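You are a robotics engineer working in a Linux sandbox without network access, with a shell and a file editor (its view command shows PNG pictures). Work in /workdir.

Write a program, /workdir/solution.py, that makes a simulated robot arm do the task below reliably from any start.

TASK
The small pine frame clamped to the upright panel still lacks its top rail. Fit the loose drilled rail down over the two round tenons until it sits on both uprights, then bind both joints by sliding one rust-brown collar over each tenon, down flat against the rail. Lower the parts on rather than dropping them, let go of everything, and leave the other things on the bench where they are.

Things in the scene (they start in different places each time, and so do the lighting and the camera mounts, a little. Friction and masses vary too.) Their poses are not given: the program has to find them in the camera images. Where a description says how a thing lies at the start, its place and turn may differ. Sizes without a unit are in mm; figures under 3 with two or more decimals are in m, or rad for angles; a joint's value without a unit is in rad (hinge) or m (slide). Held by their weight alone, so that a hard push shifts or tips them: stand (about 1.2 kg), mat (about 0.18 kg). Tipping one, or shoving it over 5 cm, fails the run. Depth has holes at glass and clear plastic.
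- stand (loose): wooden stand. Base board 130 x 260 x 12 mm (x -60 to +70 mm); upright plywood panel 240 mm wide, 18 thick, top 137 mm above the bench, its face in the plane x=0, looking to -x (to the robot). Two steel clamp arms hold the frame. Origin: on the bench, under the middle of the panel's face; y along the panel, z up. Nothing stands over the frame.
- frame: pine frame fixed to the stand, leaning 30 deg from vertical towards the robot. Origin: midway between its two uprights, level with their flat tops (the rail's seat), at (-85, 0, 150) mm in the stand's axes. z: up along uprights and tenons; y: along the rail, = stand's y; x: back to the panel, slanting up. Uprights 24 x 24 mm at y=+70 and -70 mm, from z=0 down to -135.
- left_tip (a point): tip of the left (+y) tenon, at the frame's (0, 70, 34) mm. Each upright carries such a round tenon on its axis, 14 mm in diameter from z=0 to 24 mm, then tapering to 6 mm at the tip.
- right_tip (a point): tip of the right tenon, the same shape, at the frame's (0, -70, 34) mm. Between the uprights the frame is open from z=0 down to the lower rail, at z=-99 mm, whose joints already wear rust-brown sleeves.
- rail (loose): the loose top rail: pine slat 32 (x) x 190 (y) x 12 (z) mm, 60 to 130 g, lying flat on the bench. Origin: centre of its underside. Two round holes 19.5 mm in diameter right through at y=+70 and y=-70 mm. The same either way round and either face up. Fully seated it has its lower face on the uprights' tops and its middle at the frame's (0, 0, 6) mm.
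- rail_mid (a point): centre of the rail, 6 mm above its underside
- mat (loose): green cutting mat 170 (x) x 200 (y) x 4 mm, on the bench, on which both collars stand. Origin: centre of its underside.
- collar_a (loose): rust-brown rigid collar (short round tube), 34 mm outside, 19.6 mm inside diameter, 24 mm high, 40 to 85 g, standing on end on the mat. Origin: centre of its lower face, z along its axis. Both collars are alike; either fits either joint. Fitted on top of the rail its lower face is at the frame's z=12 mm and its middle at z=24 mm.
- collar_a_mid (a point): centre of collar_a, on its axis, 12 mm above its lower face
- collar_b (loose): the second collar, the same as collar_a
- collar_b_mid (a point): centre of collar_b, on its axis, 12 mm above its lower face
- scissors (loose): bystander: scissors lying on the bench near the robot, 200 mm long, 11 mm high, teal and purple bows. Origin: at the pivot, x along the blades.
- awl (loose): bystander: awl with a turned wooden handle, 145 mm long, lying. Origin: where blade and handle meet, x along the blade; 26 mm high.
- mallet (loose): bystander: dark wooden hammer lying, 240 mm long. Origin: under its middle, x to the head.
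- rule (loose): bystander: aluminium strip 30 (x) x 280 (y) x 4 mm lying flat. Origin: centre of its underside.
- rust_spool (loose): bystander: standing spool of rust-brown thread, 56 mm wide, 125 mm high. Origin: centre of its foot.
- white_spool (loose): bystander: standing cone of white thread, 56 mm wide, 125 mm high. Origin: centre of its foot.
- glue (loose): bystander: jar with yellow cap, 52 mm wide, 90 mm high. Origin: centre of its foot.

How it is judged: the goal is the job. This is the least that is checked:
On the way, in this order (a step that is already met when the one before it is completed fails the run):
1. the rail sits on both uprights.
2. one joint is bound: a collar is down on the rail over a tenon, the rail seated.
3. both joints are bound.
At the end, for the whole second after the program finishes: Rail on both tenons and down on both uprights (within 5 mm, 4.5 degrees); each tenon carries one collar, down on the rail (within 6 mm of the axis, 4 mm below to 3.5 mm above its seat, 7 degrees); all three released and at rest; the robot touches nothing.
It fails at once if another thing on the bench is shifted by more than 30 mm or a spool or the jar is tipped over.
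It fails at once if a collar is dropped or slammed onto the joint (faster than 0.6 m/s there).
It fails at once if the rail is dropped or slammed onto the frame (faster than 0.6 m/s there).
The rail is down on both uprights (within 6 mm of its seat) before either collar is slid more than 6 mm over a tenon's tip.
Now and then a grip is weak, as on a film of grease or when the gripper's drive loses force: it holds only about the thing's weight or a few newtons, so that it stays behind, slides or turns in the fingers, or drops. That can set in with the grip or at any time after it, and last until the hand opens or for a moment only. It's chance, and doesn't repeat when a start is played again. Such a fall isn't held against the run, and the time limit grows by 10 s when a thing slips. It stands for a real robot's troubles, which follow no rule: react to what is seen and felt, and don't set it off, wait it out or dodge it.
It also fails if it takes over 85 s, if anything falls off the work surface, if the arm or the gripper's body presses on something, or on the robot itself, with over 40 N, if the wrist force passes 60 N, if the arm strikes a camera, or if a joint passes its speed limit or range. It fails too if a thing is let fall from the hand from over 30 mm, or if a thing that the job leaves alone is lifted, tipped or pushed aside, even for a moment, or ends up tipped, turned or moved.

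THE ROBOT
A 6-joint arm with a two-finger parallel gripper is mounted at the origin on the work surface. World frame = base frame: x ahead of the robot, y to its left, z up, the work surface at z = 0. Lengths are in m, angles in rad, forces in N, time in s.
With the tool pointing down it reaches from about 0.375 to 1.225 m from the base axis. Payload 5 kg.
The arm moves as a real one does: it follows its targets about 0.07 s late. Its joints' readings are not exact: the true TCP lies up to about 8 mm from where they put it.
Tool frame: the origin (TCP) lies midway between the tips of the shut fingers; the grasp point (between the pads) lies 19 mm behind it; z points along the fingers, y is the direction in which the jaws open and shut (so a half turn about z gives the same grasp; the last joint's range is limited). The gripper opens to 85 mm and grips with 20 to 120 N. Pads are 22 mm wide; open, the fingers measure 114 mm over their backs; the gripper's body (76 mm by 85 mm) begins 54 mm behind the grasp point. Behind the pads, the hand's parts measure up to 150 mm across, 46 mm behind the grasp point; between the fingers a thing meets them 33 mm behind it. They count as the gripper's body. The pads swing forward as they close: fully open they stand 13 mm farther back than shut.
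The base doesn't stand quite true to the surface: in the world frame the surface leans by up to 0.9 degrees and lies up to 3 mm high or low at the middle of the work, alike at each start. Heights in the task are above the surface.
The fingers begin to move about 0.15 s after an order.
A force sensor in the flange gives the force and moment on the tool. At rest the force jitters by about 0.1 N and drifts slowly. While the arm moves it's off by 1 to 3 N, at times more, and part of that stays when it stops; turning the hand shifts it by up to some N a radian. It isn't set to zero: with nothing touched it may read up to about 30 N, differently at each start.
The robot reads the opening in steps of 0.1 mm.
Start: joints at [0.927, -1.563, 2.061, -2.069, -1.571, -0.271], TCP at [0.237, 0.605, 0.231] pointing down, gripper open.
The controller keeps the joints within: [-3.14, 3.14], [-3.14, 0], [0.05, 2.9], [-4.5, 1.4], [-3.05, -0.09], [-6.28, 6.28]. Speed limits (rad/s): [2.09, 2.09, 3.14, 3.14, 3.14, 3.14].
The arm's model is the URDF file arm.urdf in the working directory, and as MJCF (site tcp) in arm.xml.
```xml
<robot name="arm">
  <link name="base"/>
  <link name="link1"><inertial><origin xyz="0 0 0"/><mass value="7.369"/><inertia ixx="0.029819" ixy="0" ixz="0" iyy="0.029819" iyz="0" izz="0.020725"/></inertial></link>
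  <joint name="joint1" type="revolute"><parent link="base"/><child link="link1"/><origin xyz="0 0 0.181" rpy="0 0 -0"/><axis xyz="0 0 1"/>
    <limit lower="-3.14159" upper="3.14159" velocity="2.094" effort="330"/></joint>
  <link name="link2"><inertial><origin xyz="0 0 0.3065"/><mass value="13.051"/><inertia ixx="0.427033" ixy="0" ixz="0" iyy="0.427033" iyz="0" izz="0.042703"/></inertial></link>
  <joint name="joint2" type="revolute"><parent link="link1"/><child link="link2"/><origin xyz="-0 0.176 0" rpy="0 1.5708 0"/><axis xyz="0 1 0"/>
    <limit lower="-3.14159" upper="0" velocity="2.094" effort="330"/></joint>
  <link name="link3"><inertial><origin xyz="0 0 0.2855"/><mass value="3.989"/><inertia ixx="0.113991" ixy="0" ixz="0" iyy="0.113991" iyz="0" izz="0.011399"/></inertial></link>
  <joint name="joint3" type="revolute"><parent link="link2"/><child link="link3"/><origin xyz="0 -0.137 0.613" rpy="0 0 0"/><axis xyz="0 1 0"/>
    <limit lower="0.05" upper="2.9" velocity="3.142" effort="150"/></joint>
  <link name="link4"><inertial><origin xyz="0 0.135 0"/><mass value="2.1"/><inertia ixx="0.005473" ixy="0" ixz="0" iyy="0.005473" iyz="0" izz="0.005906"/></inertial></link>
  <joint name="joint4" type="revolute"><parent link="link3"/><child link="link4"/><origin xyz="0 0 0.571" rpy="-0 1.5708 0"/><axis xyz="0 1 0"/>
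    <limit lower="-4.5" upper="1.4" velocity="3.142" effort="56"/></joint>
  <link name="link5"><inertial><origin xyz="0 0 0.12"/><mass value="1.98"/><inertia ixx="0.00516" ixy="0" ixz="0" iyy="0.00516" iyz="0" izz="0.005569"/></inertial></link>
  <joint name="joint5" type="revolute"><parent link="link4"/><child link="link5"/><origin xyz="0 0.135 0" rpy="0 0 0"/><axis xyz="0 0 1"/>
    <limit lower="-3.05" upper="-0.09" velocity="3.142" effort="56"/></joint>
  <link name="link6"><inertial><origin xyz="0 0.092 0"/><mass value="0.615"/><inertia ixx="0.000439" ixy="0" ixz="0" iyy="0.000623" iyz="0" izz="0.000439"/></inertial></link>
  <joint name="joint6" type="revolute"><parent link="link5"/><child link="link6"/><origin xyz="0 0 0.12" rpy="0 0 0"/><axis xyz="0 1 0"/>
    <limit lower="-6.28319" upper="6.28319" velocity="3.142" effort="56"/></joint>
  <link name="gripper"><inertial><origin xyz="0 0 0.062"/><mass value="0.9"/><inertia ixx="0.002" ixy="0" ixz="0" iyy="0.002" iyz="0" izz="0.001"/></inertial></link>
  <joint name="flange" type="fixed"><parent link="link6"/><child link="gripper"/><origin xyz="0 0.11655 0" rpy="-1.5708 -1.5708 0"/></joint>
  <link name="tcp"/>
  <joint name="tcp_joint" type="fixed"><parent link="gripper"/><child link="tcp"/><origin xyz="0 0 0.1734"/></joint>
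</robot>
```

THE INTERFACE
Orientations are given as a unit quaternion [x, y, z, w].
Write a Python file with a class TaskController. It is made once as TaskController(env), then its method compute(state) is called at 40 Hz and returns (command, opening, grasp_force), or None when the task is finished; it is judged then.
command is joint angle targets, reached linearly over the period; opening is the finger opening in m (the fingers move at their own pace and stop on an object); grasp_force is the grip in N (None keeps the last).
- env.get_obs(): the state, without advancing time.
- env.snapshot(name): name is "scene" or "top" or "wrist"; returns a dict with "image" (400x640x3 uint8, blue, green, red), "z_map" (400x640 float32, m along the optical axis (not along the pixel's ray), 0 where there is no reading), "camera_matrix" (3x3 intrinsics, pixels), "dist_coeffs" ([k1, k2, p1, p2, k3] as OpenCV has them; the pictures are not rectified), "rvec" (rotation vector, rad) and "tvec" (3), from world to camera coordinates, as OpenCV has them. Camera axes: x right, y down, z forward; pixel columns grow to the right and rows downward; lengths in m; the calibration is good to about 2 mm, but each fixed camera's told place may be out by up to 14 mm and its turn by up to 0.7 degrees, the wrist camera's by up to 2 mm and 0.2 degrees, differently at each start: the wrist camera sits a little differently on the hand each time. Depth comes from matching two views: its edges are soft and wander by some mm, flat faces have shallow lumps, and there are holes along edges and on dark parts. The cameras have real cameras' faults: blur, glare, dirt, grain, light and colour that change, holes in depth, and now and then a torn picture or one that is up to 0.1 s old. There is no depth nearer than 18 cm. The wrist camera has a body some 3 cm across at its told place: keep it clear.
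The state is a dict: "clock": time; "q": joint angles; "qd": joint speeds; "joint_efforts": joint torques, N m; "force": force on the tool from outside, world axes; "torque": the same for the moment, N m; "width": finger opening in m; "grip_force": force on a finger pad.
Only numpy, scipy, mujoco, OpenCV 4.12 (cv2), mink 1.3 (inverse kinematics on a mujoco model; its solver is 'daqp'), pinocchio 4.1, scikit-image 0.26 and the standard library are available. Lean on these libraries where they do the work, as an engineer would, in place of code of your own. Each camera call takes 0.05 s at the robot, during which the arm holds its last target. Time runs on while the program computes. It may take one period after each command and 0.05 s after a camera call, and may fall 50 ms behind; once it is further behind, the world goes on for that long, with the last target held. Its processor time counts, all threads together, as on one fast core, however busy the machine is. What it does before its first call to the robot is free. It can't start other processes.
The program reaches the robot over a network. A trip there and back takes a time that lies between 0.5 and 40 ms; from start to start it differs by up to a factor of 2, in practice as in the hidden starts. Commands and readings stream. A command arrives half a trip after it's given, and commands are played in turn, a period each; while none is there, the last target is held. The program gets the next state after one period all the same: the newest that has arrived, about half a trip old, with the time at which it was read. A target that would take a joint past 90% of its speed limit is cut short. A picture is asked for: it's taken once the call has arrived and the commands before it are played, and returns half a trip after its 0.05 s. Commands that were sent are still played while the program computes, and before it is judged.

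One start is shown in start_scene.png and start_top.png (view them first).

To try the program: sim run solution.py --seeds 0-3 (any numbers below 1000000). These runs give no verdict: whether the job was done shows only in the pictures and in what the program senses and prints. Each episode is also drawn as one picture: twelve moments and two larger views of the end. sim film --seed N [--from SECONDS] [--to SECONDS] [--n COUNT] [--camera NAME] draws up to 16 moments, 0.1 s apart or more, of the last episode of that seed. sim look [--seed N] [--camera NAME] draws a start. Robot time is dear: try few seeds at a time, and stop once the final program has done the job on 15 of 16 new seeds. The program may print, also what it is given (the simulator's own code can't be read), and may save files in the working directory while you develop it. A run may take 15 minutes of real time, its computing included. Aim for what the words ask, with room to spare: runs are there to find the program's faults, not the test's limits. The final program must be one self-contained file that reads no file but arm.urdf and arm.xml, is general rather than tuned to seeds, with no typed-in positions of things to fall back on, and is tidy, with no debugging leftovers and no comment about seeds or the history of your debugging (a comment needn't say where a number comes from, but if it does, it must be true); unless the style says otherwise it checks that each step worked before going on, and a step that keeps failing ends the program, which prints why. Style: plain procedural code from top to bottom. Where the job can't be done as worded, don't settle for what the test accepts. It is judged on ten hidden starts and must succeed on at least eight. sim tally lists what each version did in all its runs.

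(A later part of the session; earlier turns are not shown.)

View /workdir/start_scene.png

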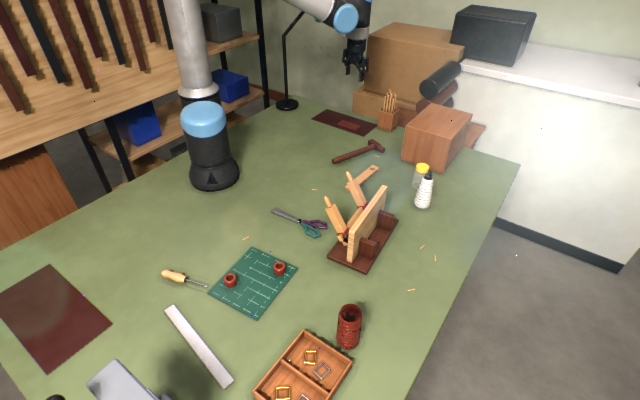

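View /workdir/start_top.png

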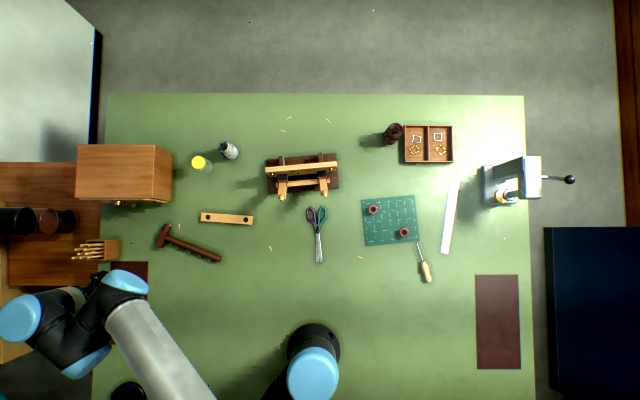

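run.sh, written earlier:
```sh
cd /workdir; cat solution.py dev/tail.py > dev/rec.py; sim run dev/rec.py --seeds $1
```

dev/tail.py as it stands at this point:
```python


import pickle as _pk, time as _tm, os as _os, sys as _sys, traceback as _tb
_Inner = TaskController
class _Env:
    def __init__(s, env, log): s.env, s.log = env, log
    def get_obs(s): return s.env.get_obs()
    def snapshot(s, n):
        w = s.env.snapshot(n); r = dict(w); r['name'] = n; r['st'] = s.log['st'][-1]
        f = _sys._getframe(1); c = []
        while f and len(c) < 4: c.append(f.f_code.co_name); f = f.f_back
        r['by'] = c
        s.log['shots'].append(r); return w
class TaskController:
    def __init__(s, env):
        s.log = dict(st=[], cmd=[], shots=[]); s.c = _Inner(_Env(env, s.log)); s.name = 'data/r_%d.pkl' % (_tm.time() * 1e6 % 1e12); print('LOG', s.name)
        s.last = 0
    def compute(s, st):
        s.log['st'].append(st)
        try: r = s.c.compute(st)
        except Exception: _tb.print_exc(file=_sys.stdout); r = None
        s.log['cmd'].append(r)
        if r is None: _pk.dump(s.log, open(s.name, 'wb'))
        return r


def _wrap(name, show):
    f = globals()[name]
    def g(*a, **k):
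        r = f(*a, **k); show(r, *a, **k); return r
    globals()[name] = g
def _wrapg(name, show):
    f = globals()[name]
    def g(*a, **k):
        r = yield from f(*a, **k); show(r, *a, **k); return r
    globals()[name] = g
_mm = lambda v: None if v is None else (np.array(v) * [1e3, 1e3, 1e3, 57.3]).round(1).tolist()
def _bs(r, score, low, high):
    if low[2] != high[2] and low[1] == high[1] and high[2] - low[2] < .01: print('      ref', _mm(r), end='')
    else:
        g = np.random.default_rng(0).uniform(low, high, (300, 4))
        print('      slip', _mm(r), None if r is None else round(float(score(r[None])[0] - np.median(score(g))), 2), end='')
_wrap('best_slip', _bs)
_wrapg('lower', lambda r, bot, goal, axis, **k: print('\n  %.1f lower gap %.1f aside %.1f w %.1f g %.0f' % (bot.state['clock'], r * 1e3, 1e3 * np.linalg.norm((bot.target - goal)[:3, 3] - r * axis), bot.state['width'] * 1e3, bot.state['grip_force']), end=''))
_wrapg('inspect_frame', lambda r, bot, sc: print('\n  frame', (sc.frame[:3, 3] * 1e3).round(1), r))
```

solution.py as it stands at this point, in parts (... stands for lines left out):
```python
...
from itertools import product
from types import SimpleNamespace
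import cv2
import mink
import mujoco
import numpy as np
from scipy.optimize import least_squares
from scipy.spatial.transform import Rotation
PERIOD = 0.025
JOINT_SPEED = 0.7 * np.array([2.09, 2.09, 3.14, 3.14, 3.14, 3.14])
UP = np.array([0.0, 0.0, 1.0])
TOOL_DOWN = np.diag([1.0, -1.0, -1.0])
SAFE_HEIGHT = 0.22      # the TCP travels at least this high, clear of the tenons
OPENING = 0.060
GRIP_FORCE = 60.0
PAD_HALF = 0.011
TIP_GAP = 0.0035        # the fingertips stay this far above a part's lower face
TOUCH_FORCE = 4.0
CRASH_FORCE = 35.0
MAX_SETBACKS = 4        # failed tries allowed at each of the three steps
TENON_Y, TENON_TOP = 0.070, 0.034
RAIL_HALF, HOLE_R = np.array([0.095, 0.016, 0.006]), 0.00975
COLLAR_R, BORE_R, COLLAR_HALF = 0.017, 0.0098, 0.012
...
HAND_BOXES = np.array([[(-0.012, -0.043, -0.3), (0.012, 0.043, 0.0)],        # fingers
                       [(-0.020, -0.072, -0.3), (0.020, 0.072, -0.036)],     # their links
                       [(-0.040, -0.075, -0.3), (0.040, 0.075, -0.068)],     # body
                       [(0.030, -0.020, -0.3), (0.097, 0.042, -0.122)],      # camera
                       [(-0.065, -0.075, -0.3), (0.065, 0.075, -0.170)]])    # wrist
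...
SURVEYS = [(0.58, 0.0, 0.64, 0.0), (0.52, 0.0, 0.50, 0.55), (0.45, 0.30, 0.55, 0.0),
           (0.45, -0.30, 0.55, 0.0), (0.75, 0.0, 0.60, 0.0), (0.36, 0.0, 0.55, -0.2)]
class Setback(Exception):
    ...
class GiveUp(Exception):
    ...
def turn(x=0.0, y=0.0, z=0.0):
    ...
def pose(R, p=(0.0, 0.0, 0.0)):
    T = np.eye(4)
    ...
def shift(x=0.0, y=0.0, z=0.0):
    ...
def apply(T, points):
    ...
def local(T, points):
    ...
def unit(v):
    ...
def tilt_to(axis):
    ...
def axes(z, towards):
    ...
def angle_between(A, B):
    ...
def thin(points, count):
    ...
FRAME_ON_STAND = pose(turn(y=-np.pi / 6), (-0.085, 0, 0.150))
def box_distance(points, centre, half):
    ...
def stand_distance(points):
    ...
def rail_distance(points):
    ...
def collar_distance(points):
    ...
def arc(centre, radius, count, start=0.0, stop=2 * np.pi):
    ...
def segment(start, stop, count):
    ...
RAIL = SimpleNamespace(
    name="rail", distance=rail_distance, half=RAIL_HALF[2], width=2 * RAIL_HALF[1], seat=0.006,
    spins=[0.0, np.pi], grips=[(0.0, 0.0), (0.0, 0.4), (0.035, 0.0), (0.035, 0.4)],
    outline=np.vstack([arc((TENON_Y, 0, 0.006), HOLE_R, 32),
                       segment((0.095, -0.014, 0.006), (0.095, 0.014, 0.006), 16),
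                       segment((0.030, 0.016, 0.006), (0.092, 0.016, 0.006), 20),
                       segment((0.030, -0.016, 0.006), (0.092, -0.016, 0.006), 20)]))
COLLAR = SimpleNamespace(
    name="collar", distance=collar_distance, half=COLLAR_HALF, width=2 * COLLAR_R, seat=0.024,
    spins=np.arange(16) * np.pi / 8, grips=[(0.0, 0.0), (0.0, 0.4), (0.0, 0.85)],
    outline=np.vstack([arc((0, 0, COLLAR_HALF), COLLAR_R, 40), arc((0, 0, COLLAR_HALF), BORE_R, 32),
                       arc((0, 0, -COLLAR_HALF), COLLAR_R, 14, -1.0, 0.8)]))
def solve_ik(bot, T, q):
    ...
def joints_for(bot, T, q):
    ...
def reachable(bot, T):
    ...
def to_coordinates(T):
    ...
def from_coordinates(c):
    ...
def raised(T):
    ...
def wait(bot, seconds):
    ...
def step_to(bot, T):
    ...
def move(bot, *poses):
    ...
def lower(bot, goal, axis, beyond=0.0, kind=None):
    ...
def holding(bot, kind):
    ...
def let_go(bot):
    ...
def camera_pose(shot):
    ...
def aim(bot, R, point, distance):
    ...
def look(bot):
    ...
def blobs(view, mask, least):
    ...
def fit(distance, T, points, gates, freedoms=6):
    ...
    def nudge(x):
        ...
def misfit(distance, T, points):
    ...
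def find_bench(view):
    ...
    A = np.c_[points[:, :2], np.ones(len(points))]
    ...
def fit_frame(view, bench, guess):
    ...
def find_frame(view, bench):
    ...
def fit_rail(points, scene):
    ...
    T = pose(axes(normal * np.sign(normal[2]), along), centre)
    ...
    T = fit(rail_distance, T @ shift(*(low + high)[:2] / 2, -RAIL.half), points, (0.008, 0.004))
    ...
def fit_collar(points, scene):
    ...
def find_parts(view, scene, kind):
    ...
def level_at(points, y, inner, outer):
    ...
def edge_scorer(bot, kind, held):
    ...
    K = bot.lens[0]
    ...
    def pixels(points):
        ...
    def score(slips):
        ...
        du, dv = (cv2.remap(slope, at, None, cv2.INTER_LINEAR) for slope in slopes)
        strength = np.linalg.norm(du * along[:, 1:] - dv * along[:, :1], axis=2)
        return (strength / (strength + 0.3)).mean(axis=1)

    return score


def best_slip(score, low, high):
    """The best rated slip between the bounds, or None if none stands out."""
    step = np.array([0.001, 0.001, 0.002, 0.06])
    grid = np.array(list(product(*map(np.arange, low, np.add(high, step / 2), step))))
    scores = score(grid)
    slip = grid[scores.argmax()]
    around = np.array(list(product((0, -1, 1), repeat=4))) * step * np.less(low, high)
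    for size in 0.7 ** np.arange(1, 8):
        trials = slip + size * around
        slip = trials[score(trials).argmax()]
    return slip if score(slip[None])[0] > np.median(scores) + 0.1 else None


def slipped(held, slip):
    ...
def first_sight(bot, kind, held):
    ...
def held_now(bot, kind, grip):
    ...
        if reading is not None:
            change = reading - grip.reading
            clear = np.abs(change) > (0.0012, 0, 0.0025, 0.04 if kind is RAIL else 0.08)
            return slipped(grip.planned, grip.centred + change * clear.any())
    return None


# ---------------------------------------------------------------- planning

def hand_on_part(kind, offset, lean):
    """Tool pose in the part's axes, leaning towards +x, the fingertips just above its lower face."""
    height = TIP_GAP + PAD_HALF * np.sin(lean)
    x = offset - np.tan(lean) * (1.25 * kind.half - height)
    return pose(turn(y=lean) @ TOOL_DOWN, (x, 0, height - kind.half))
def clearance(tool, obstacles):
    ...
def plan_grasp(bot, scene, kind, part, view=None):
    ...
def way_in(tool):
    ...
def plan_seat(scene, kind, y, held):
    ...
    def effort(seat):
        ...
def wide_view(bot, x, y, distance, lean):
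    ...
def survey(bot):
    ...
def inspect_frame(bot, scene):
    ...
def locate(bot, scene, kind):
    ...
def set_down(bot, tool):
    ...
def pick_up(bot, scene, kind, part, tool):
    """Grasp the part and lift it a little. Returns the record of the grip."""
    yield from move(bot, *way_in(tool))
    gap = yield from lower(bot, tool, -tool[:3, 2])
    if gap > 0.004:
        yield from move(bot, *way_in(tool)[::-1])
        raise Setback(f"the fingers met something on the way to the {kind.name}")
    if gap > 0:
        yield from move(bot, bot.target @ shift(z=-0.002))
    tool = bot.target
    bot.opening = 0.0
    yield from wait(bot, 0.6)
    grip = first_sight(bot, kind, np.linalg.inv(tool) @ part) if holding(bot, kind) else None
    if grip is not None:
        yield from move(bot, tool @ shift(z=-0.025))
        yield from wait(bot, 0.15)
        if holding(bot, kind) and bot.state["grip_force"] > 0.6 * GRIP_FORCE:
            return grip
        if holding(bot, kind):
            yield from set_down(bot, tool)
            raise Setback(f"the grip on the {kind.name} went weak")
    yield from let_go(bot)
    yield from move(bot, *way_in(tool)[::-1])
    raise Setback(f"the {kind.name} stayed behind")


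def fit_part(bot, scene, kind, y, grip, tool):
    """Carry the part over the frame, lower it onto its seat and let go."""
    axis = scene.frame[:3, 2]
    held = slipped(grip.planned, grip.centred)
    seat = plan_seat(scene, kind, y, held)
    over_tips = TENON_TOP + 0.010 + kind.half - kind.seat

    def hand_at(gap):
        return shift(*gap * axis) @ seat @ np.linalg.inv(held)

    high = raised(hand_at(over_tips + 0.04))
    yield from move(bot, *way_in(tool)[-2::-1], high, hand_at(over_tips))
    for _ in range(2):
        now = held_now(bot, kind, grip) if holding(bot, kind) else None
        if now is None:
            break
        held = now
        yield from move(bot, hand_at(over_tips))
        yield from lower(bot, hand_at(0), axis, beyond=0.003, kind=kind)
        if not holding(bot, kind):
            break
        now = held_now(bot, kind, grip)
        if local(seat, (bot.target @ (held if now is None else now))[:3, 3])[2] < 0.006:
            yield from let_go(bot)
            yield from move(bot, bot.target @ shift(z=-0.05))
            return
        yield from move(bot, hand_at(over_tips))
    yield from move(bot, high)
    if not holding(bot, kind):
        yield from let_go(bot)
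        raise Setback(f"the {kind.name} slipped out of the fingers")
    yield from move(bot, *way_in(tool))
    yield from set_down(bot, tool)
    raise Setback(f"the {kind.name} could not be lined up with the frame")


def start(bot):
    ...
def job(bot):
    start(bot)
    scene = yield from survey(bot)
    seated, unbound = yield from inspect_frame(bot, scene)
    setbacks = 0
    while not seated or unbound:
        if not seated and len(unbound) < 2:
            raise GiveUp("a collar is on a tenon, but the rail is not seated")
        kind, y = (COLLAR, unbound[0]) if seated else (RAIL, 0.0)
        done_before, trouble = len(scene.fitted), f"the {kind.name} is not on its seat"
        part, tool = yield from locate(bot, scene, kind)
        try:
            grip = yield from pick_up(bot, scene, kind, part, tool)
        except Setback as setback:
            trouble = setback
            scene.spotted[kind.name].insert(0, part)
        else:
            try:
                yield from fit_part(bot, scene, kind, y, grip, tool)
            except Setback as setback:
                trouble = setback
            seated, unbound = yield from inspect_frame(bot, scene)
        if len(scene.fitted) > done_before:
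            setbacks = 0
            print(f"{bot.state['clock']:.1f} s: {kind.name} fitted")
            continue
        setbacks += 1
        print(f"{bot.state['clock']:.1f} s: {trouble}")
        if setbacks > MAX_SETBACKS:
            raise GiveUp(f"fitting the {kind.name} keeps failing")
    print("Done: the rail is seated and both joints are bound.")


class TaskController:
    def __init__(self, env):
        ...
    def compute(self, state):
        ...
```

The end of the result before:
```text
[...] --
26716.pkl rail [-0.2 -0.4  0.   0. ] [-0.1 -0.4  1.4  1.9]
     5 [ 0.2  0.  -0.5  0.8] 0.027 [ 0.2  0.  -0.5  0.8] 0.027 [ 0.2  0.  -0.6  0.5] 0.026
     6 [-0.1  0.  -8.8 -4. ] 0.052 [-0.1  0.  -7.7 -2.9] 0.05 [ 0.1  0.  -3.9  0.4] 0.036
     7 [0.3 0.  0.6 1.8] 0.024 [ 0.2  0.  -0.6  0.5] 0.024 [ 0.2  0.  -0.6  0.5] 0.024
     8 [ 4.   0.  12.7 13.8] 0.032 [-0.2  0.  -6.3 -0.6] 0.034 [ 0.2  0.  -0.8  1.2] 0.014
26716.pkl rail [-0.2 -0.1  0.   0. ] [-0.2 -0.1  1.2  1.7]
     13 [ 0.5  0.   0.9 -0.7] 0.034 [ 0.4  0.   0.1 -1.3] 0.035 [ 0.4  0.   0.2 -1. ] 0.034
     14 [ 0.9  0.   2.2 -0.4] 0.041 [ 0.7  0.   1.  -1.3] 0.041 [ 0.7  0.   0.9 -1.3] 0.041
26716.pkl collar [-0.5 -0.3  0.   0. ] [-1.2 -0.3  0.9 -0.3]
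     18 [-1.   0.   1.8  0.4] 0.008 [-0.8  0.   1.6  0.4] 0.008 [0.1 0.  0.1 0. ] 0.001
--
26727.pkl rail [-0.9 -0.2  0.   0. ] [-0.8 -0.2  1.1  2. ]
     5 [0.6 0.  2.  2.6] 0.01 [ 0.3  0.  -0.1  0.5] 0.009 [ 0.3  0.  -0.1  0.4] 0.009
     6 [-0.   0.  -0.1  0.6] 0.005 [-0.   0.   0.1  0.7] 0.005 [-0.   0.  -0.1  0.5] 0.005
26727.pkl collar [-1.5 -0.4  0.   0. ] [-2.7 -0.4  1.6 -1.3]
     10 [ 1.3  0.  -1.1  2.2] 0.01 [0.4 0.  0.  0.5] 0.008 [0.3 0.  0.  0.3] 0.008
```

```bash
cd /workdir; python3 - <<'E'
s=open('/workdir/solution.py').read()
a=s.index('def best_slip'); b=s.index('# ---------------------------------------------------------------- planning')
s=s[:a]+'''def measure_held(bot, kind, held, low, high):
    """The part's pose in the tool frame, sought within these slips of `held`; None if not made out.

    A slip must pay for its size with a better score, or grain and shadows would pass for slips.
    """
    step = np.array([0.001, 0.001, 0.002, 0.06])
    price = 0.005 * np.array([1000, 0, 1000, 50])
    grid = np.array(list(product(*map(np.arange, low, high + step / 2, step))))
    around = np.array(list(product((0, -1, 1), repeat=4))) * step * np.less(low, high)
    for _ in range(2):
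        score = edge_scorer(bot, kind, held)
        scores = score(grid)
        slip = grid[np.argmax(scores - np.linalg.norm(grid * price, axis=1))]
        for size in 0.7 ** np.arange(1, 8):
            trials = slip + size * around
            slip = trials[np.argmax(score(trials) - np.linalg.norm(trials * price, axis=1))]
        if score(slip[None])[0] > np.median(scores) + 0.1:
            return pose(turn(y=slip[3]) @ held[:3, :3], held[:3, 3] + slip[:3])
    return None


def held_at_grasp(bot, kind, planned):
    """Where closing the jaws has put the part."""
    return measure_held(bot, kind, planned, (-0.008, -0.004, 0, 0), (0.008, 0.004, 0, 0))


def held_now(bot, kind, held):
    """Where the part is now: it may have slid or turned between the pads."""
    return measure_held(bot, kind, held, (-0.010, 0, -0.010, -0.24), (0.010, 0, 0.018, 0.24))


'''+s[b:]
s=s.replace('''Returns the record of the grip."""''','''Returns its pose in the tool frame."""''')
s=s.replace('''    grip = first_sight(bot, kind, np.linalg.inv(tool) @ part) if holding(bot, kind) else None
    if grip is not None:''','''    held = held_at_grasp(bot, kind, np.linalg.inv(tool) @ part) if holding(bot, kind) else None
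    if held is not None:''').replace("            return grip\n","            return held\n")
s=s.replace("def fit_part(bot, scene, kind, y, grip, tool):","def fit_part(bot, scene, kind, y, held, tool):").replace("    held = slipped(grip.planned, grip.centred)\n","")
s=s.replace('''        now = held_now(bot, kind, grip) if holding''','''        now = held_now(bot, kind, held) if holding''')
s=s.replace('''        yield from lower(bot, hand_at(0), axis, beyond=0.003, kind=kind)
        if not holding(bot, kind):
            break
        now = held_now(bot, kind, grip)
        if local(seat, (bot.target @ (held if now is None else now))[:3, 3])[2] < 0.006:
''','''        gap = yield from lower(bot, hand_at(0), axis, beyond=0.004, kind=kind)
        if not holding(bot, kind):
            break
        if not -0.004 < gap < 0.004:
            # The seat was not felt where it should be: the part is stuck, or has slid in the fingers.
            now = held_now(bot, kind, held)
            held = held if now is None else now
            gap = local(seat, (bot.target @ held)[:3, 3])[2]
        if gap < 0.006:
''')
s=s.replace("grip = yield from pick_up","held = yield from pick_up").replace("fit_part(bot, scene, kind, y, grip, tool)","fit_part(bot, scene, kind, y, held, tool)")
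open('/workdir/solution.py','w').write(s)
t=open('/workdir/dev/tail.py').read()
a=t.index('def _bs'); b=t.index("_wrapg('lower'")
t=t[:a]+'''def _mh(r, bot, kind, held, lo, hi):
    print('   slip', None if r is None else _mm(np.r_[(r - held)[:3, 3], Rotation.from_matrix(r[:3, :3] @ held[:3, :3].T).as_rotvec()[1]]), end='')
_wrap('measure_held', _mh)
'''+t[b:]
t=t.replace("if r is None: _pk.dump(s.log, open(s.name, 'wb'))","""if r is None:
            _pk.dump(s.log, open(s.name, 'wb'))
            ev = []; was = False
            for x, c in zip(s.log['st'], s.log['cmd']):
                weak = c is not None and c[1] == 0 and x['width'] < .036 and x['grip_force'] < 35
                if weak != was: ev.append(('weak' if weak else 'end', round(x['clock'], 2), round(x['width'] * 1e3, 1)))
                was = weak
            print('EVENTS', [(a, b) for a, b in zip(ev[::2], ev[1::2]) if b[1] - a[1] > .09])""")
t=t.replace("print('\\n  frame',","print('   frame',")
open('/workdir/dev/tail.py','w').write(t)
E
bash dev/run.sh 6-13
```

```text
seed 6: ran (37.49 s, 0.18 s of it while the program computed)
  peaks (forces smoothed over 0.04 s; joint_speed as a share of its limit): {'wrist_N': 8.58, 'joint_speed': 0.71}
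  printed:
    LOG data/r_222601816062.pkl
       frame [612.7  24.  143.4] (False, [-0.07, 0.07])
    
      8.0 lower gap -0.1 aside 0.0 w 59.9 g 0   slip [1.1, -0.1, 0.0, 0.0]   slip [0.2, 0.0, -0.2, 0.5]
      13.1 lower gap 0.9 aside 0.0 w 30.2 g 60   frame [613.8  24.6 143.6] (True, [-0.07, 0.07])
    15.0 s: rail fitted
    
      19.0 lower gap -0.1 aside 0.0 w 59.9 g 0   slip [0.1, 0.2, 0.0, 0.0]   slip [-0.0, 0.0, 0.0, 0.0]
      23.3 lower gap 0.6 aside 0.0 w 32.0 g 60   frame [613.8  23.7 143.6] (True, [0.07])
    25.2 s: collar fitted
    
      29.3 lower gap -0.1 aside 0.0 w 59.9 g 0   slip [0.3, 0.1, 0.0, 0.0]   slip [-0.0, 0.0, 0.2, -1.5]
      34.1 lower gap 1.0 aside 0.0 w 32.0 g 60   frame [614.1  23.9 143.3] (True, [])
    36.1 s: collar fitted
    Done: the rail is seated and both joints are bound.
    EVENTS []
seed 7: ran (58.66 s, 0.17 s of it while the program computed)
  peaks (forces smoothed over 0.04 s; joint_speed as a share of its limit): {'wrist_N': 11.3, 'joint_speed': 0.71}
  printed:
    LOG data/r_222601931955.pkl
       frame [517.3  24.6 143.9] (False, [-0.07, 0.07])
    
      7.8 lower gap -0.1 aside 0.0 w 59.9 g 0   slip [-0.1, -1.2, 0.0, 0.0]10.4 s: the rail stayed behind
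    
      13.7 lower gap -0.1 aside 0.0 w 59.9 g 0   slip [-0.1, -1.0, 0.0, 0.0]
      16.5 lower gap -1.3 aside 0.0 w 31.4 g 2117.9 s: the grip on the rail went weak
    
      21.2 lower gap -0.1 aside 0.0 w 59.9 g 0   slip [-0.2, -1.2, 0.0, 0.0]   slip [-0.0, 0.0, -1.7, 0.9]
      26.2 lower gap 2.0 aside 0.0 w 30.2 g 61   frame [518.6  24.1 143.9] (True, [-0.07, 0.07])
    28.1 s: rail fitted
    
      32.6 lower gap -0.1 aside 0.0 w 59.9 g 0   slip [-1.6, -1.2, 0.0, 0.0]35.1 s: the collar stayed behind
    
      38.4 lower gap -0.1 aside 0.0 w 59.9 g 0   slip [-1.4, -1.2, 0.0, 0.0]   slip [0.2, 0.0, 0.2, -0.1]
      43.5 lower gap 0.4 aside 0.0 w 31.4 g 60   frame [518.9  23.9 143.9] (True, [0.07])
    45.5 s: collar fitted
    
      50.3 lower gap -0.1 aside 0.0 w 59.9 g 0   slip [-1.3, -1.1, 0.0, 0.0]   slip [-0.5, 0.0, 0.4, -1.8]
      55.4 lower gap 0.9 aside 0.0 w 32.4 g 60   frame [519.1  24.  143.9] (True, [])
    57.2 s: collar fitted
    Done: the rail is seated and both joints are bound.
    EVENTS [(('weak', 8.48, 31.8), ('end', 8.93, 0.0)), (('weak', 14.38, 31.4), ('end', 16.48, 31.4)), (('weak', 33.17, 32.1), ('end', 33.7, 5.0))]
seed 8: ran (37.65 s, 0.24 s of it while the program computed)
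  peaks (forces smoothed over 0.04 s; joint_speed as a share of its limit): {'wrist_N': 9.24, 'joint_speed': 0.71}
  printed:
    LOG data/r_222602156937.pkl
       frame [609.6  47.  143.9] (False, [-0.07, 0.07])
    
      7.8 lower gap -0.1 aside 0.0 w 59.9 g 0   slip [0.8, -1.1, 0.0, 0.0]   slip [0.2, 0.0, -0.4, 0.5]
      12.7 lower gap 1.0 aside 0.0 w 30.0 g 60   frame [610.2  46.5 144. ] (True, [-0.07, 0.07])
    14.7 s: rail fitted
    
      18.7 lower gap -0.1 aside 0.0 w 59.9 g 0   slip [0.4, -1.2, 0.0, 0.0]   slip [-0.6, 0.0, 0.2, 0.0]
      23.3 lower gap -0.0 aside 0.0 w 32.0 g 60   frame [610.8  46.7 144.3] (True, [0.07])
    25.1 s: collar fitted
    
      29.4 lower gap -0.1 aside 0.0 w 59.9 g 0   slip [0.4, -1.0, 0.0, 0.0]   slip [-0.2, 0.0, 0.2, 0.0]
      34.3 lower gap 0.4 aside 0.0 w 32.0 g 60   frame [611.   46.2 144. ] (True, [])
    36.3 s: collar fitted
    Done: the rail is seated and both joints are bound.
    EVENTS []
seed 9: ran (44.98 s, 0.18 s of it while the program computed)
  peaks (forces smoothed over 0.04 s; joint_speed as a share of its limit): {'wrist_N': 10.2, 'joint_speed': 0.71}
  printed:
    LOG data/r_222602085363.pkl
       frame [536.   18.6 145.6] (False, [-0.07, 0.07])
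    
      9.1 lower gap -0.1 aside 0.0 w 59.9 g 0   slip [-0.0, 0.3, 0.0, 0.0]   slip [0.3, 0.0, 0.0, 0.0]
      14.3 lower gap 0.4 aside 0.0 w 30.0 g 60   frame [536.6  18.8 145.7] (True, [-0.07, 0.07])
    16.2 s: rail fitted
    
      23.5 lower gap -0.1 aside 0.0 w 59.9 g 0   slip [-0.9, 0.9, 0.0, 0.0]   slip [-0.0, 0.0, 0.0, 0.0]
      30.6 lower gap 0.4 aside 0.0 w 32.4 g 60   frame [536.9  18.4 145.6] (True, [0.07])
    32.5 s: collar fitted
    
      36.5 lower gap -0.1 aside 0.0 w 59.9 g 0   slip [0.6, 0.4, 0.0, 0.0]   slip [-0.8, 0.0, 1.5, -0.7]
      41.6 lower gap -1.1 aside 0.0 w 31.2 g 60   frame [537.   18.6 145.3] (True, [])
    43.5 s: collar fitted
    Done: the rail is seated and both joints are bound.
    EVENTS []
seed 10: ran (38.4 s, 0.17 s of it while the program computed)
  peaks (forces smoothed over 0.04 s; joint_speed as a share of its limit): {'wrist_N': 8.4, 'joint_speed': 0.71}
  printed:
    LOG data/r_222675982367.pkl
       frame [587.  -27.7 143.9] (False, [-0.07, 0.07])
    
      8.0 lower gap -0.1 aside 0.0 w 59.9 g 0   slip [-1.2, -1.3, 0.0, 0.0]   slip [0.2, 0.0, -0.5, 0.9]
      13.0 lower gap 1.2 aside 0.0 w 30.2 g 60   frame [587.4 -27.7 144. ] (True, [-0.07, 0.07])
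    15.0 s: rail fitted
    
      19.0 lower gap -0.1 aside 0.0 w 59.9 g 0   slip [0.0, -1.7, 0.0, 0.0]   slip [-0.3, 0.0, 0.7, -0.2]
      24.0 lower gap -0.6 aside 0.0 w 31.4 g 60   frame [587.9 -27.7 144.1] (True, [0.07])
    26.0 s: collar fitted
    
      30.2 lower gap -0.1 aside 0.0 w 59.9 g 0   slip [0.0, -1.8, 0.0, 0.0]   slip [-0.8, 0.0, 1.0, -1.2]
      35.1 lower gap -0.0 aside 0.0 w 31.4 g 60   frame [588.2 -27.9 144.2] (True, [])
    37.0 s: collar fitted
    Done: the rail is seated and both joints are bound.
    EVENTS []
seed 11: ran (37.59 s, 0.09 s of it while the program computed)
  peaks (forces smoothed over 0.04 s; joint_speed as a share of its limit): {'wrist_N': 10.08, 'joint_speed': 0.71}
  printed:
    LOG data/r_222680108623.pkl
       frame [547.   59.  144.3] (False, [-0.07, 0.07])
    
      7.6 lower gap -0.1 aside 0.0 w 59.9 g 0   slip [1.4, 0.2, 0.0, 0.0]   slip [0.1, 0.0, -0.6, 0.8]
      12.4 lower gap 1.3 aside 0.0 w 30.2 g 61   frame [547.9  59.1 144.7] (True, [-0.07, 0.07])
    14.3 s: rail fitted
    
      18.3 lower gap -0.1 aside 0.0 w 59.9 g 0   slip [1.1, 0.7, 0.0, 0.0]   slip [-1.6, 0.0, 1.0, 3.2]
      23.0 lower gap -0.0 aside 0.0 w 31.8 g 60   frame [548.   58.7 144.6] (True, [0.07])
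    24.9 s: collar fitted
    
      29.2 lower gap -0.1 aside 0.0 w 59.9 g 0   slip [1.0, -0.3, 0.0, 0.0]   slip [-0.3, 0.0, 0.3, -0.2]
      34.3 lower gap 0.4 aside 0.0 w 31.8 g 60   frame [548.1  58.5 144.4] (True, [])
    36.2 s: collar fitted
    Done: the rail is seated and both joints are bound.
    EVENTS []
seed 12: ran (40.13 s, 0.12 s of it while the program computed)
  peaks (forces smoothed over 0.04 s; joint_speed as a share of its limit): {'wrist_N': 9.56, 'joint_speed': 0.71}
  printed:
    LOG data/r_222689865254.pkl
       frame [527.  -16.1 146.4] (False, [-0.07, 0.07])
    
      7.7 lower gap -0.1 aside 0.0 w 59.9 g 0   slip [-0.8, 0.0, 0.0, 0.0]   slip [0.3, 0.0, -0.2, 0.0]
      12.6 lower gap 0.6 aside 0.0 w 29.9 g 60   frame [527.7 -15.9 147. ] (True, [-0.07, 0.07])
    14.6 s: rail fitted
    
      19.0 lower gap -0.1 aside 0.0 w 59.9 g 0   slip [-0.9, -0.2, 0.0, 0.0]   slip [-2.6, 0.0, 4.0, -1.4]
      24.9 lower gap -4.1 aside 0.3 w 31.7 g 60   slip [-0.0, 0.0, 0.0, 0.0]   frame [528.1 -16.8 147.1] (True, [0.07])
    26.9 s: collar fitted
    
      31.8 lower gap -0.1 aside 0.0 w 59.9 g 0   slip [0.1, -0.2, 0.0, 0.0]   slip [0.2, 0.0, 0.1, 0.0]
      37.0 lower gap -0.0 aside 0.0 w 31.8 g 60   frame [528.4 -16.1 147. ] (True, [])
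    38.8 s: collar fitted
    Done: the rail is seated and both joints are bound.
    EVENTS []
seed 13: ran (37.35 s, 0.13 s of it while the program computed)
  peaks (forces smoothed over 0.04 s; joint_speed as a share of its limit): {'wrist_N': 9.75, 'joint_speed': 0.71}
  printed:
    LOG data/r_222743329115.pkl
       frame [581.5  -5.5 143.8] (False, [-0.07, 0.07])
    
      7.9 lower gap -0.1 aside 0.0 w 59.9 g 0   slip [-1.2, 0.5, 0.0, 0.0]   slip [0.2, 0.0, -0.7, 1.6]
      12.9 lower gap 1.3 aside 0.0 w 30.0 g 60   frame [581.7  -5.1 143.7] (True, [-0.07, 0.07])
    14.8 s: rail fitted
    
      18.7 lower gap -0.1 aside 0.0 w 59.9 g 0   slip [-1.8, 0.6, 0.0, 0.0]   slip [0.0, 0.0, 0.6, 0.2]
      23.6 lower gap -0.5 aside 0.0 w 31.2 g 60   frame [581.9  -5.5 143.7] (True, [0.07])
    25.6 s: collar fitted
    
      29.6 lower gap -0.1 aside 0.0 w 59.9 g 0   slip [-1.8, 0.5, 0.0, 0.0]   slip [-0.1, 0.0, 0.2, 0.0]
      34.1 lower gap 0.7 aside 0.0 w 31.2 g 60   frame [582.2  -5.5 143.4] (True, [])
    35.9 s: collar fitted
    Done: the rail is seated and both joints are bound.
    EVENTS []
seed 6 drawn, picture: /workdir/pics/film_19_6.png
seed 7 drawn, picture: /workdir/pics/film_19_7.png
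seed 8 drawn, picture: /workdir/pics/film_19_8.png
seed 9 drawn, picture: /workdir/pics/film_19_9.png
seed 10 drawn, picture: /workdir/pics/film_19_10.png
seed 11 drawn, picture: /workdir/pics/film_19_11.png
seed 12 drawn, picture: /workdir/pics/film_19_12.png
seed 13 drawn, picture: /workdir/pics/film_19_13.png
8 run
```

```bash
cd /workdir; python3 -m dev.shots data/r_222602085363.pkl 1 2 3 6 7 8 9 10 11 12 13 14; cp m.png m2.png; python3 - <<'E'
from dev.util import *
import glob
for f in sorted(glob.glob('data/r_2226*')+glob.glob('data/r_2227*')):
    L=pickle.load(open(f,'rb')); q=np.array([s['q'] for s in L['st']]); print(f,q.min(0).round(2),q.max(0).round(2))
S=pickle.load(open('data/r_222689865254.pkl','rb'))['shots']
ims=[cv2.resize(s['image'][190:370,170:350],None,fx=2.5,fy=2.5,interpolation=cv2.INTER_CUBIC) for s in S if s['by'][0]=='edge_scorer'][2:6]
cv2.imwrite('m.png',np.hstack(ims))
E
```

View /workdir/pics/film_19_7.png

View /workdir/m2.png

View /workdir/m.png

```text
data/r_222601816062.pkl [-0.86 -2.11  1.78 -2.97 -1.59 -2.54] [ 0.93 -1.29  2.51 -1.57 -1.35 -0.25]
data/r_222601931955.pkl [-0.81 -2.33  1.78 -2.86 -1.59 -0.31] [ 0.93 -1.27  2.67 -1.57 -1.19  1.65]
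data/r_222602085363.pkl [-0.99 -2.36  1.78 -2.85 -1.58 -2.92] [ 0.93 -1.41  2.64 -1.57 -1.17  1.86]
data/r_222602156937.pkl [-0.98 -2.11  1.78 -2.99 -1.6  -2.58] [ 0.93 -1.33  2.53 -1.57 -1.39 -0.25]
data/r_222675982367.pkl [-0.84 -2.08  1.78 -2.96 -1.63 -0.31] [ 0.93 -1.3   2.56 -1.57 -1.34  1.88]
data/r_222680108623.pkl [-1.03 -2.3   1.78 -2.98 -1.64 -2.58] [ 0.93 -1.39  2.63 -1.57 -1.4  -0.25]
data/r_222689865254.pkl [-0.78 -2.3   1.78 -2.82 -1.59 -0.31] [ 0.93 -1.28  2.65 -1.57 -1.18  2.03]
data/r_222743329115.pkl [-0.83 -2.08  1.78 -2.95 -1.6  -0.31] [ 0.93 -1.28  2.57 -1.57 -1.33  2.05]
```

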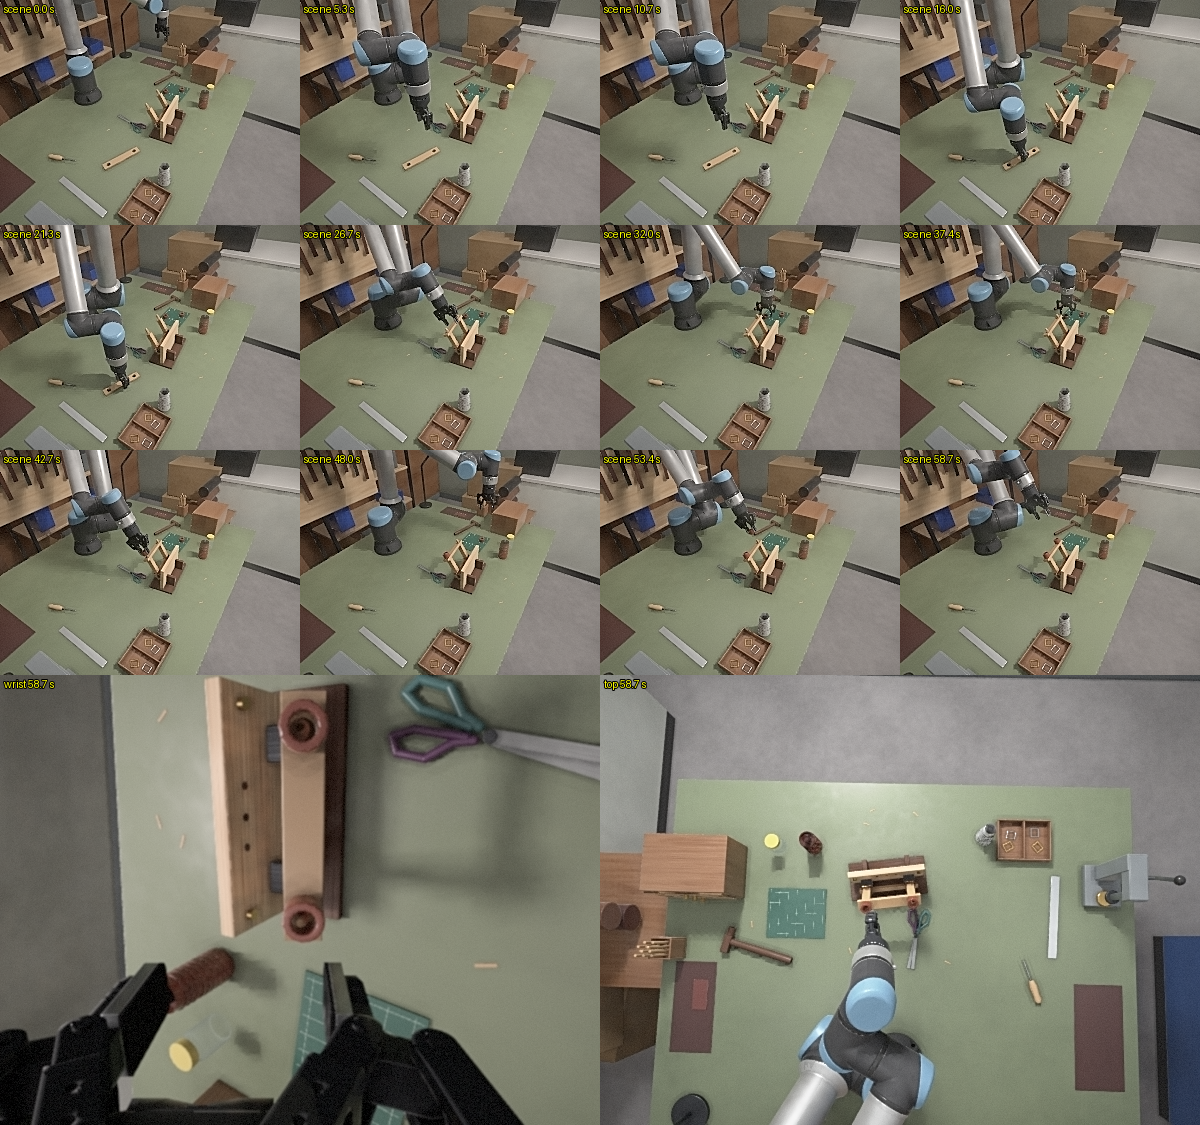

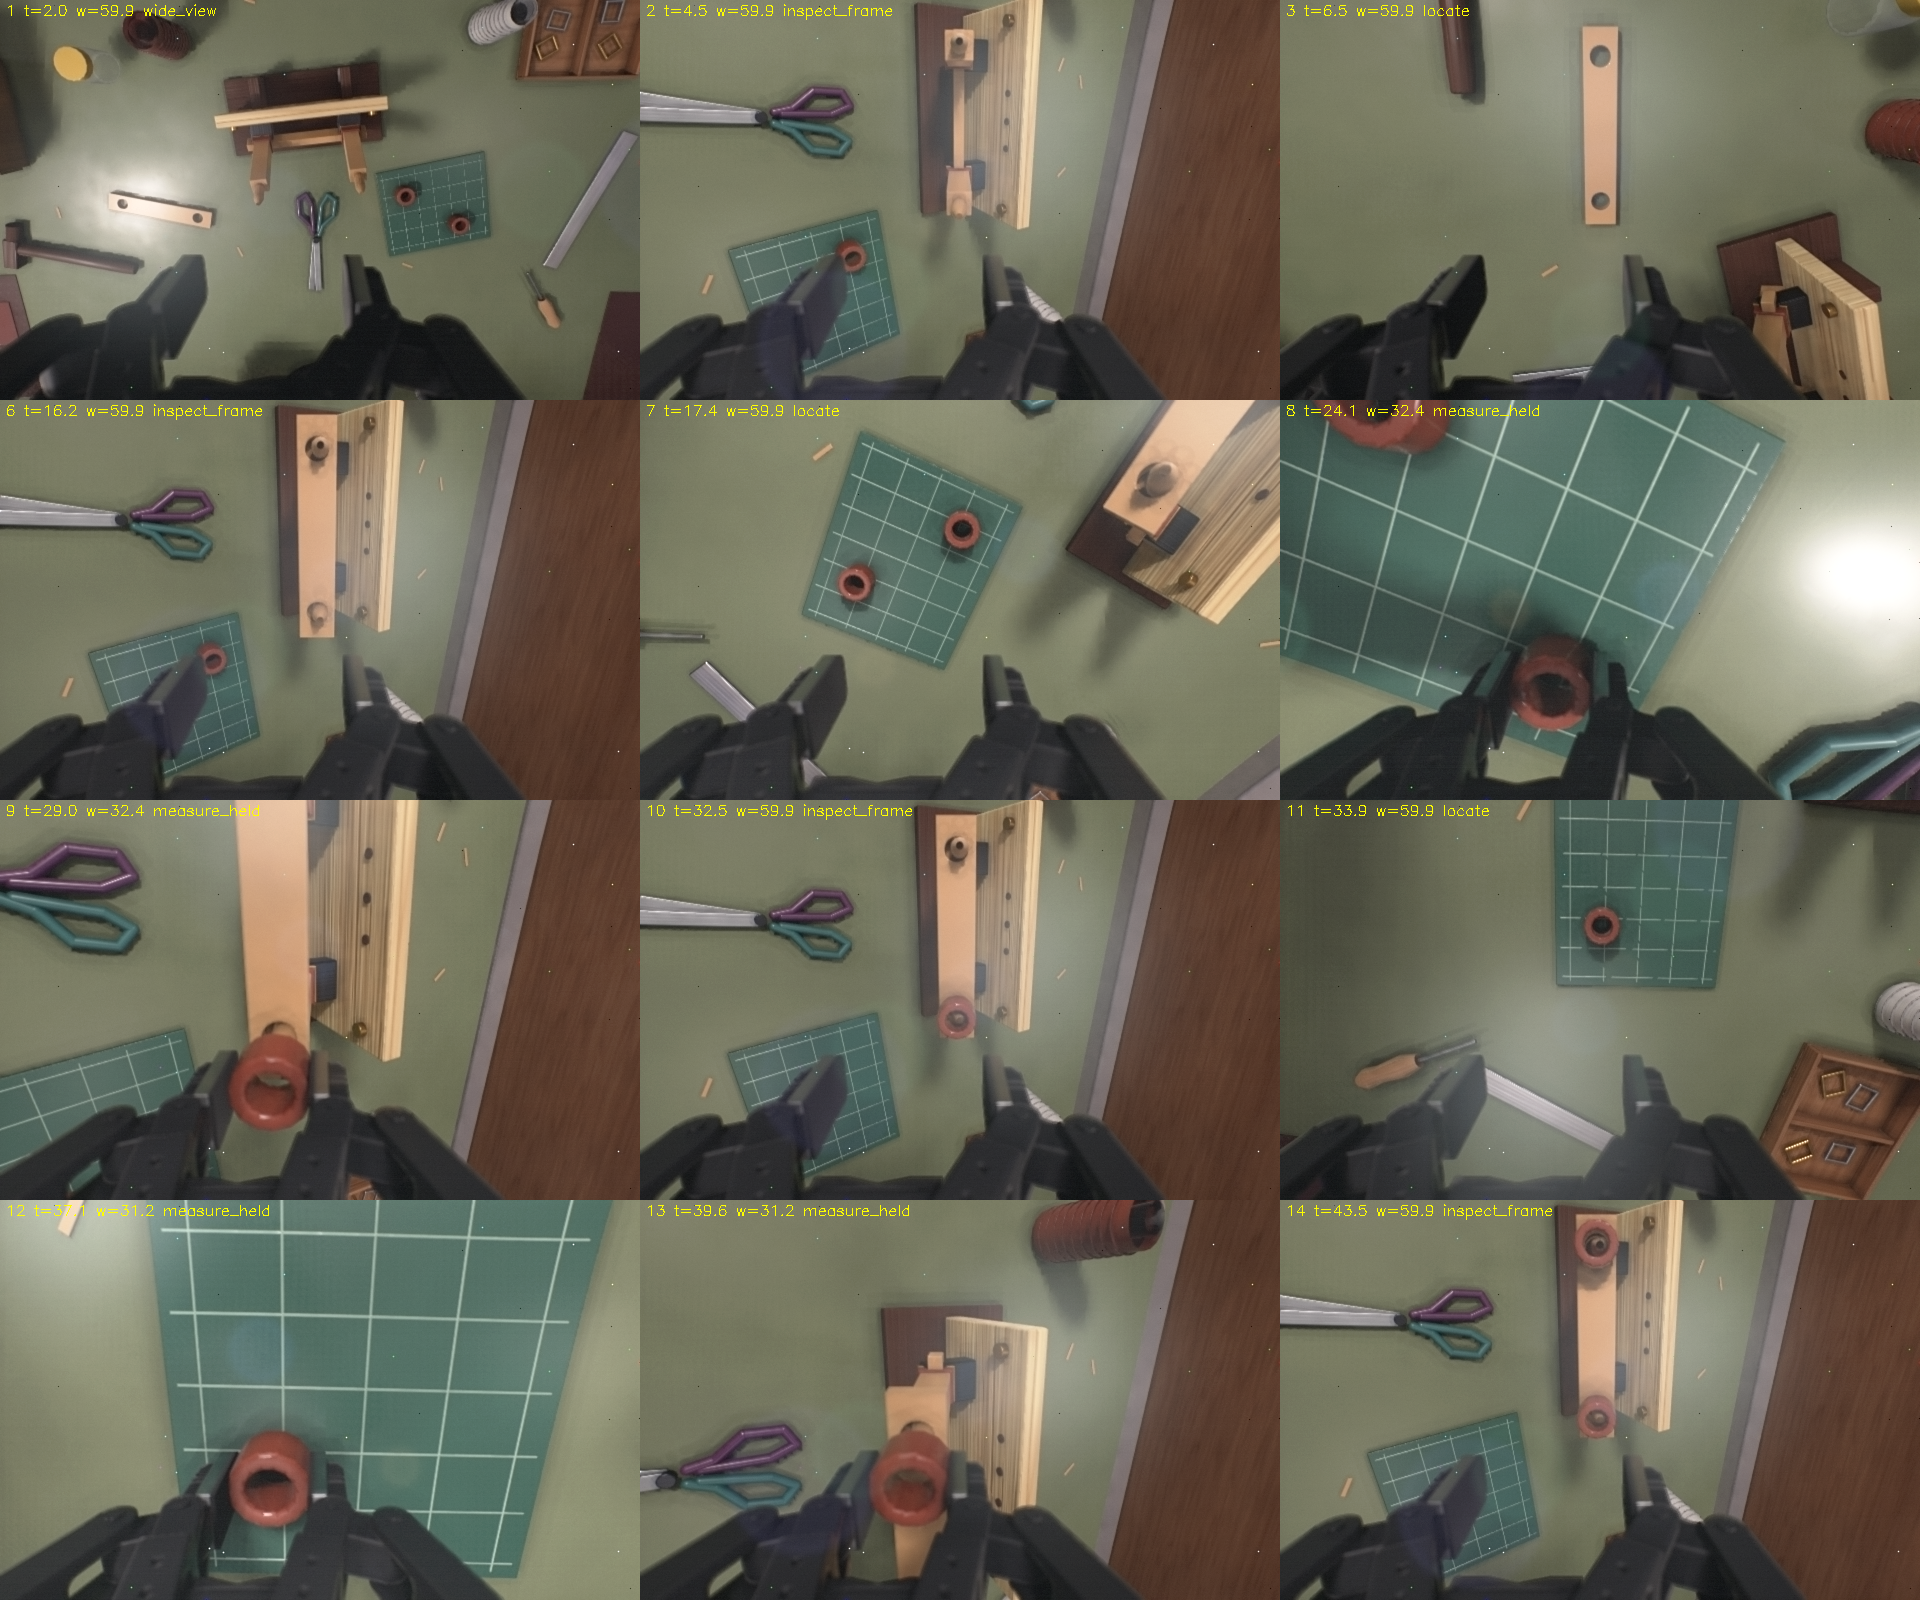

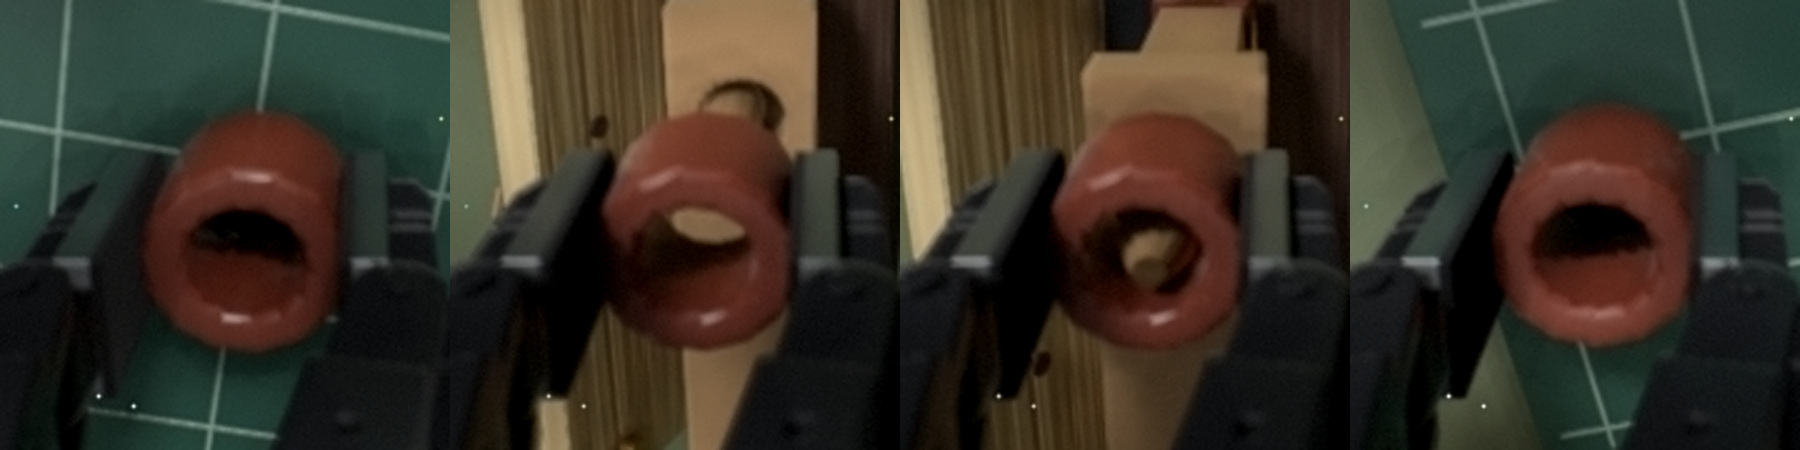

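```bash
cd /workdir; cat > dev/ih3.py <<'E'
import solution as s, pickle, glob, numpy as np, sys
from dev.off import mkbot, NS
np.set_printoptions(precision=2,suppress=True,linewidth=170)
U=np.array([1e3,1e3,1e3,57.3])
pairs=[]
for f in sorted(glob.glob('data/r_222*')):
    if '222602085363' in f: continue
    S=pickle.load(open(f,'rb'))['shots']; b=mkbot(S[0],S[0]['st']['q']); first=None
    for x in S:
        if x['by'][0]=='edge_scorer' and x['st']['width']>.0309:
            if 'first_sight' in x['by'] or 'held_at_grasp' in x['by']: first=x
            elif first is not None: pairs.append((b,first,x))
print(len(pairs))
P=np.linalg.inv(s.hand_on_part(s.COLLAR,0,0))
def ev(R,zt,r,zi,zb,side=False):
    o=[s.arc((0,0,zt),R,40),s.arc((0,0,zi),r,32),s.arc((0,0,-zb),R,14,-1,.8)]
    s.COLLAR.outline=np.vstack(o); A=[];B=[];sc=[]
    for b,f,x in pairs:
        b.env=NS(snapshot=lambda n:f); h=s.held_at_grasp(b,s.COLLAR,P)
        b.env=NS(snapshot=lambda n:x); g=s.held_now(b,s.COLLAR,h)
        sc.append(s.edge_scorer(b,s.COLLAR,g)(np.zeros((1,4)))[0])
        A.append((h-P)[:3,3]*1e3); B.append(np.r_[(g-h)[:3,3]*1e3,57.3*(g@np.linalg.inv(h))[0,2]])
    A=np.array(A);B=np.array(B); print((R,zt,r,zi,zb),'first',A.mean(0)[:2],A.std(0)[:2],'chg',B.mean(0),B.std(0),np.abs(B).max(0),round(np.mean(sc),3))
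for a in [(.017,.012,.0098,.012,.012),(.0167,.011,.0098,.011,.011),(.0165,.011,.0098,.011,.011),(.0165,.012,.0098,.012,.012),(.0167,.0105,.0098,.0105,.0105),(.0165,.011,.0102,.011,.011),(.0165,.011,.0095,.011,.011),(.0162,.0115,.0098,.011,.0115)]: ev(*a)
E
OMP_NUM_THREADS=1 python3 -m dev.ih3
```

```text
27
(0.017, 0.012, 0.0098, 0.012, 0.012) first [-0.31 -0.32] [0.85 0.64] chg [-0.53  0.    0.74 -0.4 ] [0.69 0.   1.   0.91] [2.68 0.   4.17 2.86] 0.598
(0.0167, 0.011, 0.0098, 0.011, 0.011) first [-0.65 -0.63] [0.87 0.57] chg [ 0.04  0.   -0.12  0.03] [0.12 0.   0.26 0.26] [0.37 0.   0.98 0.81] 0.602
(0.0165, 0.011, 0.0098, 0.011, 0.011) first [-0.59 -0.64] [0.85 0.53] chg [ 0.1   0.   -0.28  0.09] [0.21 0.   0.37 0.31] [0.88 0.   1.27 0.96] 0.599
(0.0165, 0.012, 0.0098, 0.012, 0.012) first [-0.16 -0.46] [0.84 0.55] chg [-0.21  0.    0.09 -0.28] [0.3  0.   0.34 0.98] [1.45 0.   1.02 3.96] 0.606
(0.0167, 0.0105, 0.0098, 0.0105, 0.0105) first [-0.87 -0.72] [0.91 0.56] chg [ 0.21  0.   -0.35  0.23] [0.26 0.   0.46 0.44] [0.83 0.   1.44 1.36] 0.596
(0.0165, 0.011, 0.0102, 0.011, 0.011) first [-0.61 -0.56] [0.84 0.53] chg [ 0.1   0.   -0.23  0.35] [0.21 0.   0.36 0.53] [0.67 0.   1.1  1.75] 0.605
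(0.0165, 0.011, 0.0095, 0.011, 0.011) first [-0.57 -0.72] [0.86 0.57] chg [ 0.16  0.   -0.43  0.13] [0.25 0.   0.48 0.86] [0.86 0.   1.55 4.23] 0.591
(0.0162, 0.0115, 0.0098, 0.011, 0.0115) first [-0.44 -0.67] [0.84 0.54] chg [ 0.16  0.   -0.47 -0.02] [0.25 0.   0.47 0.51] [0.79 0.   1.68 1.26] 0.597
```

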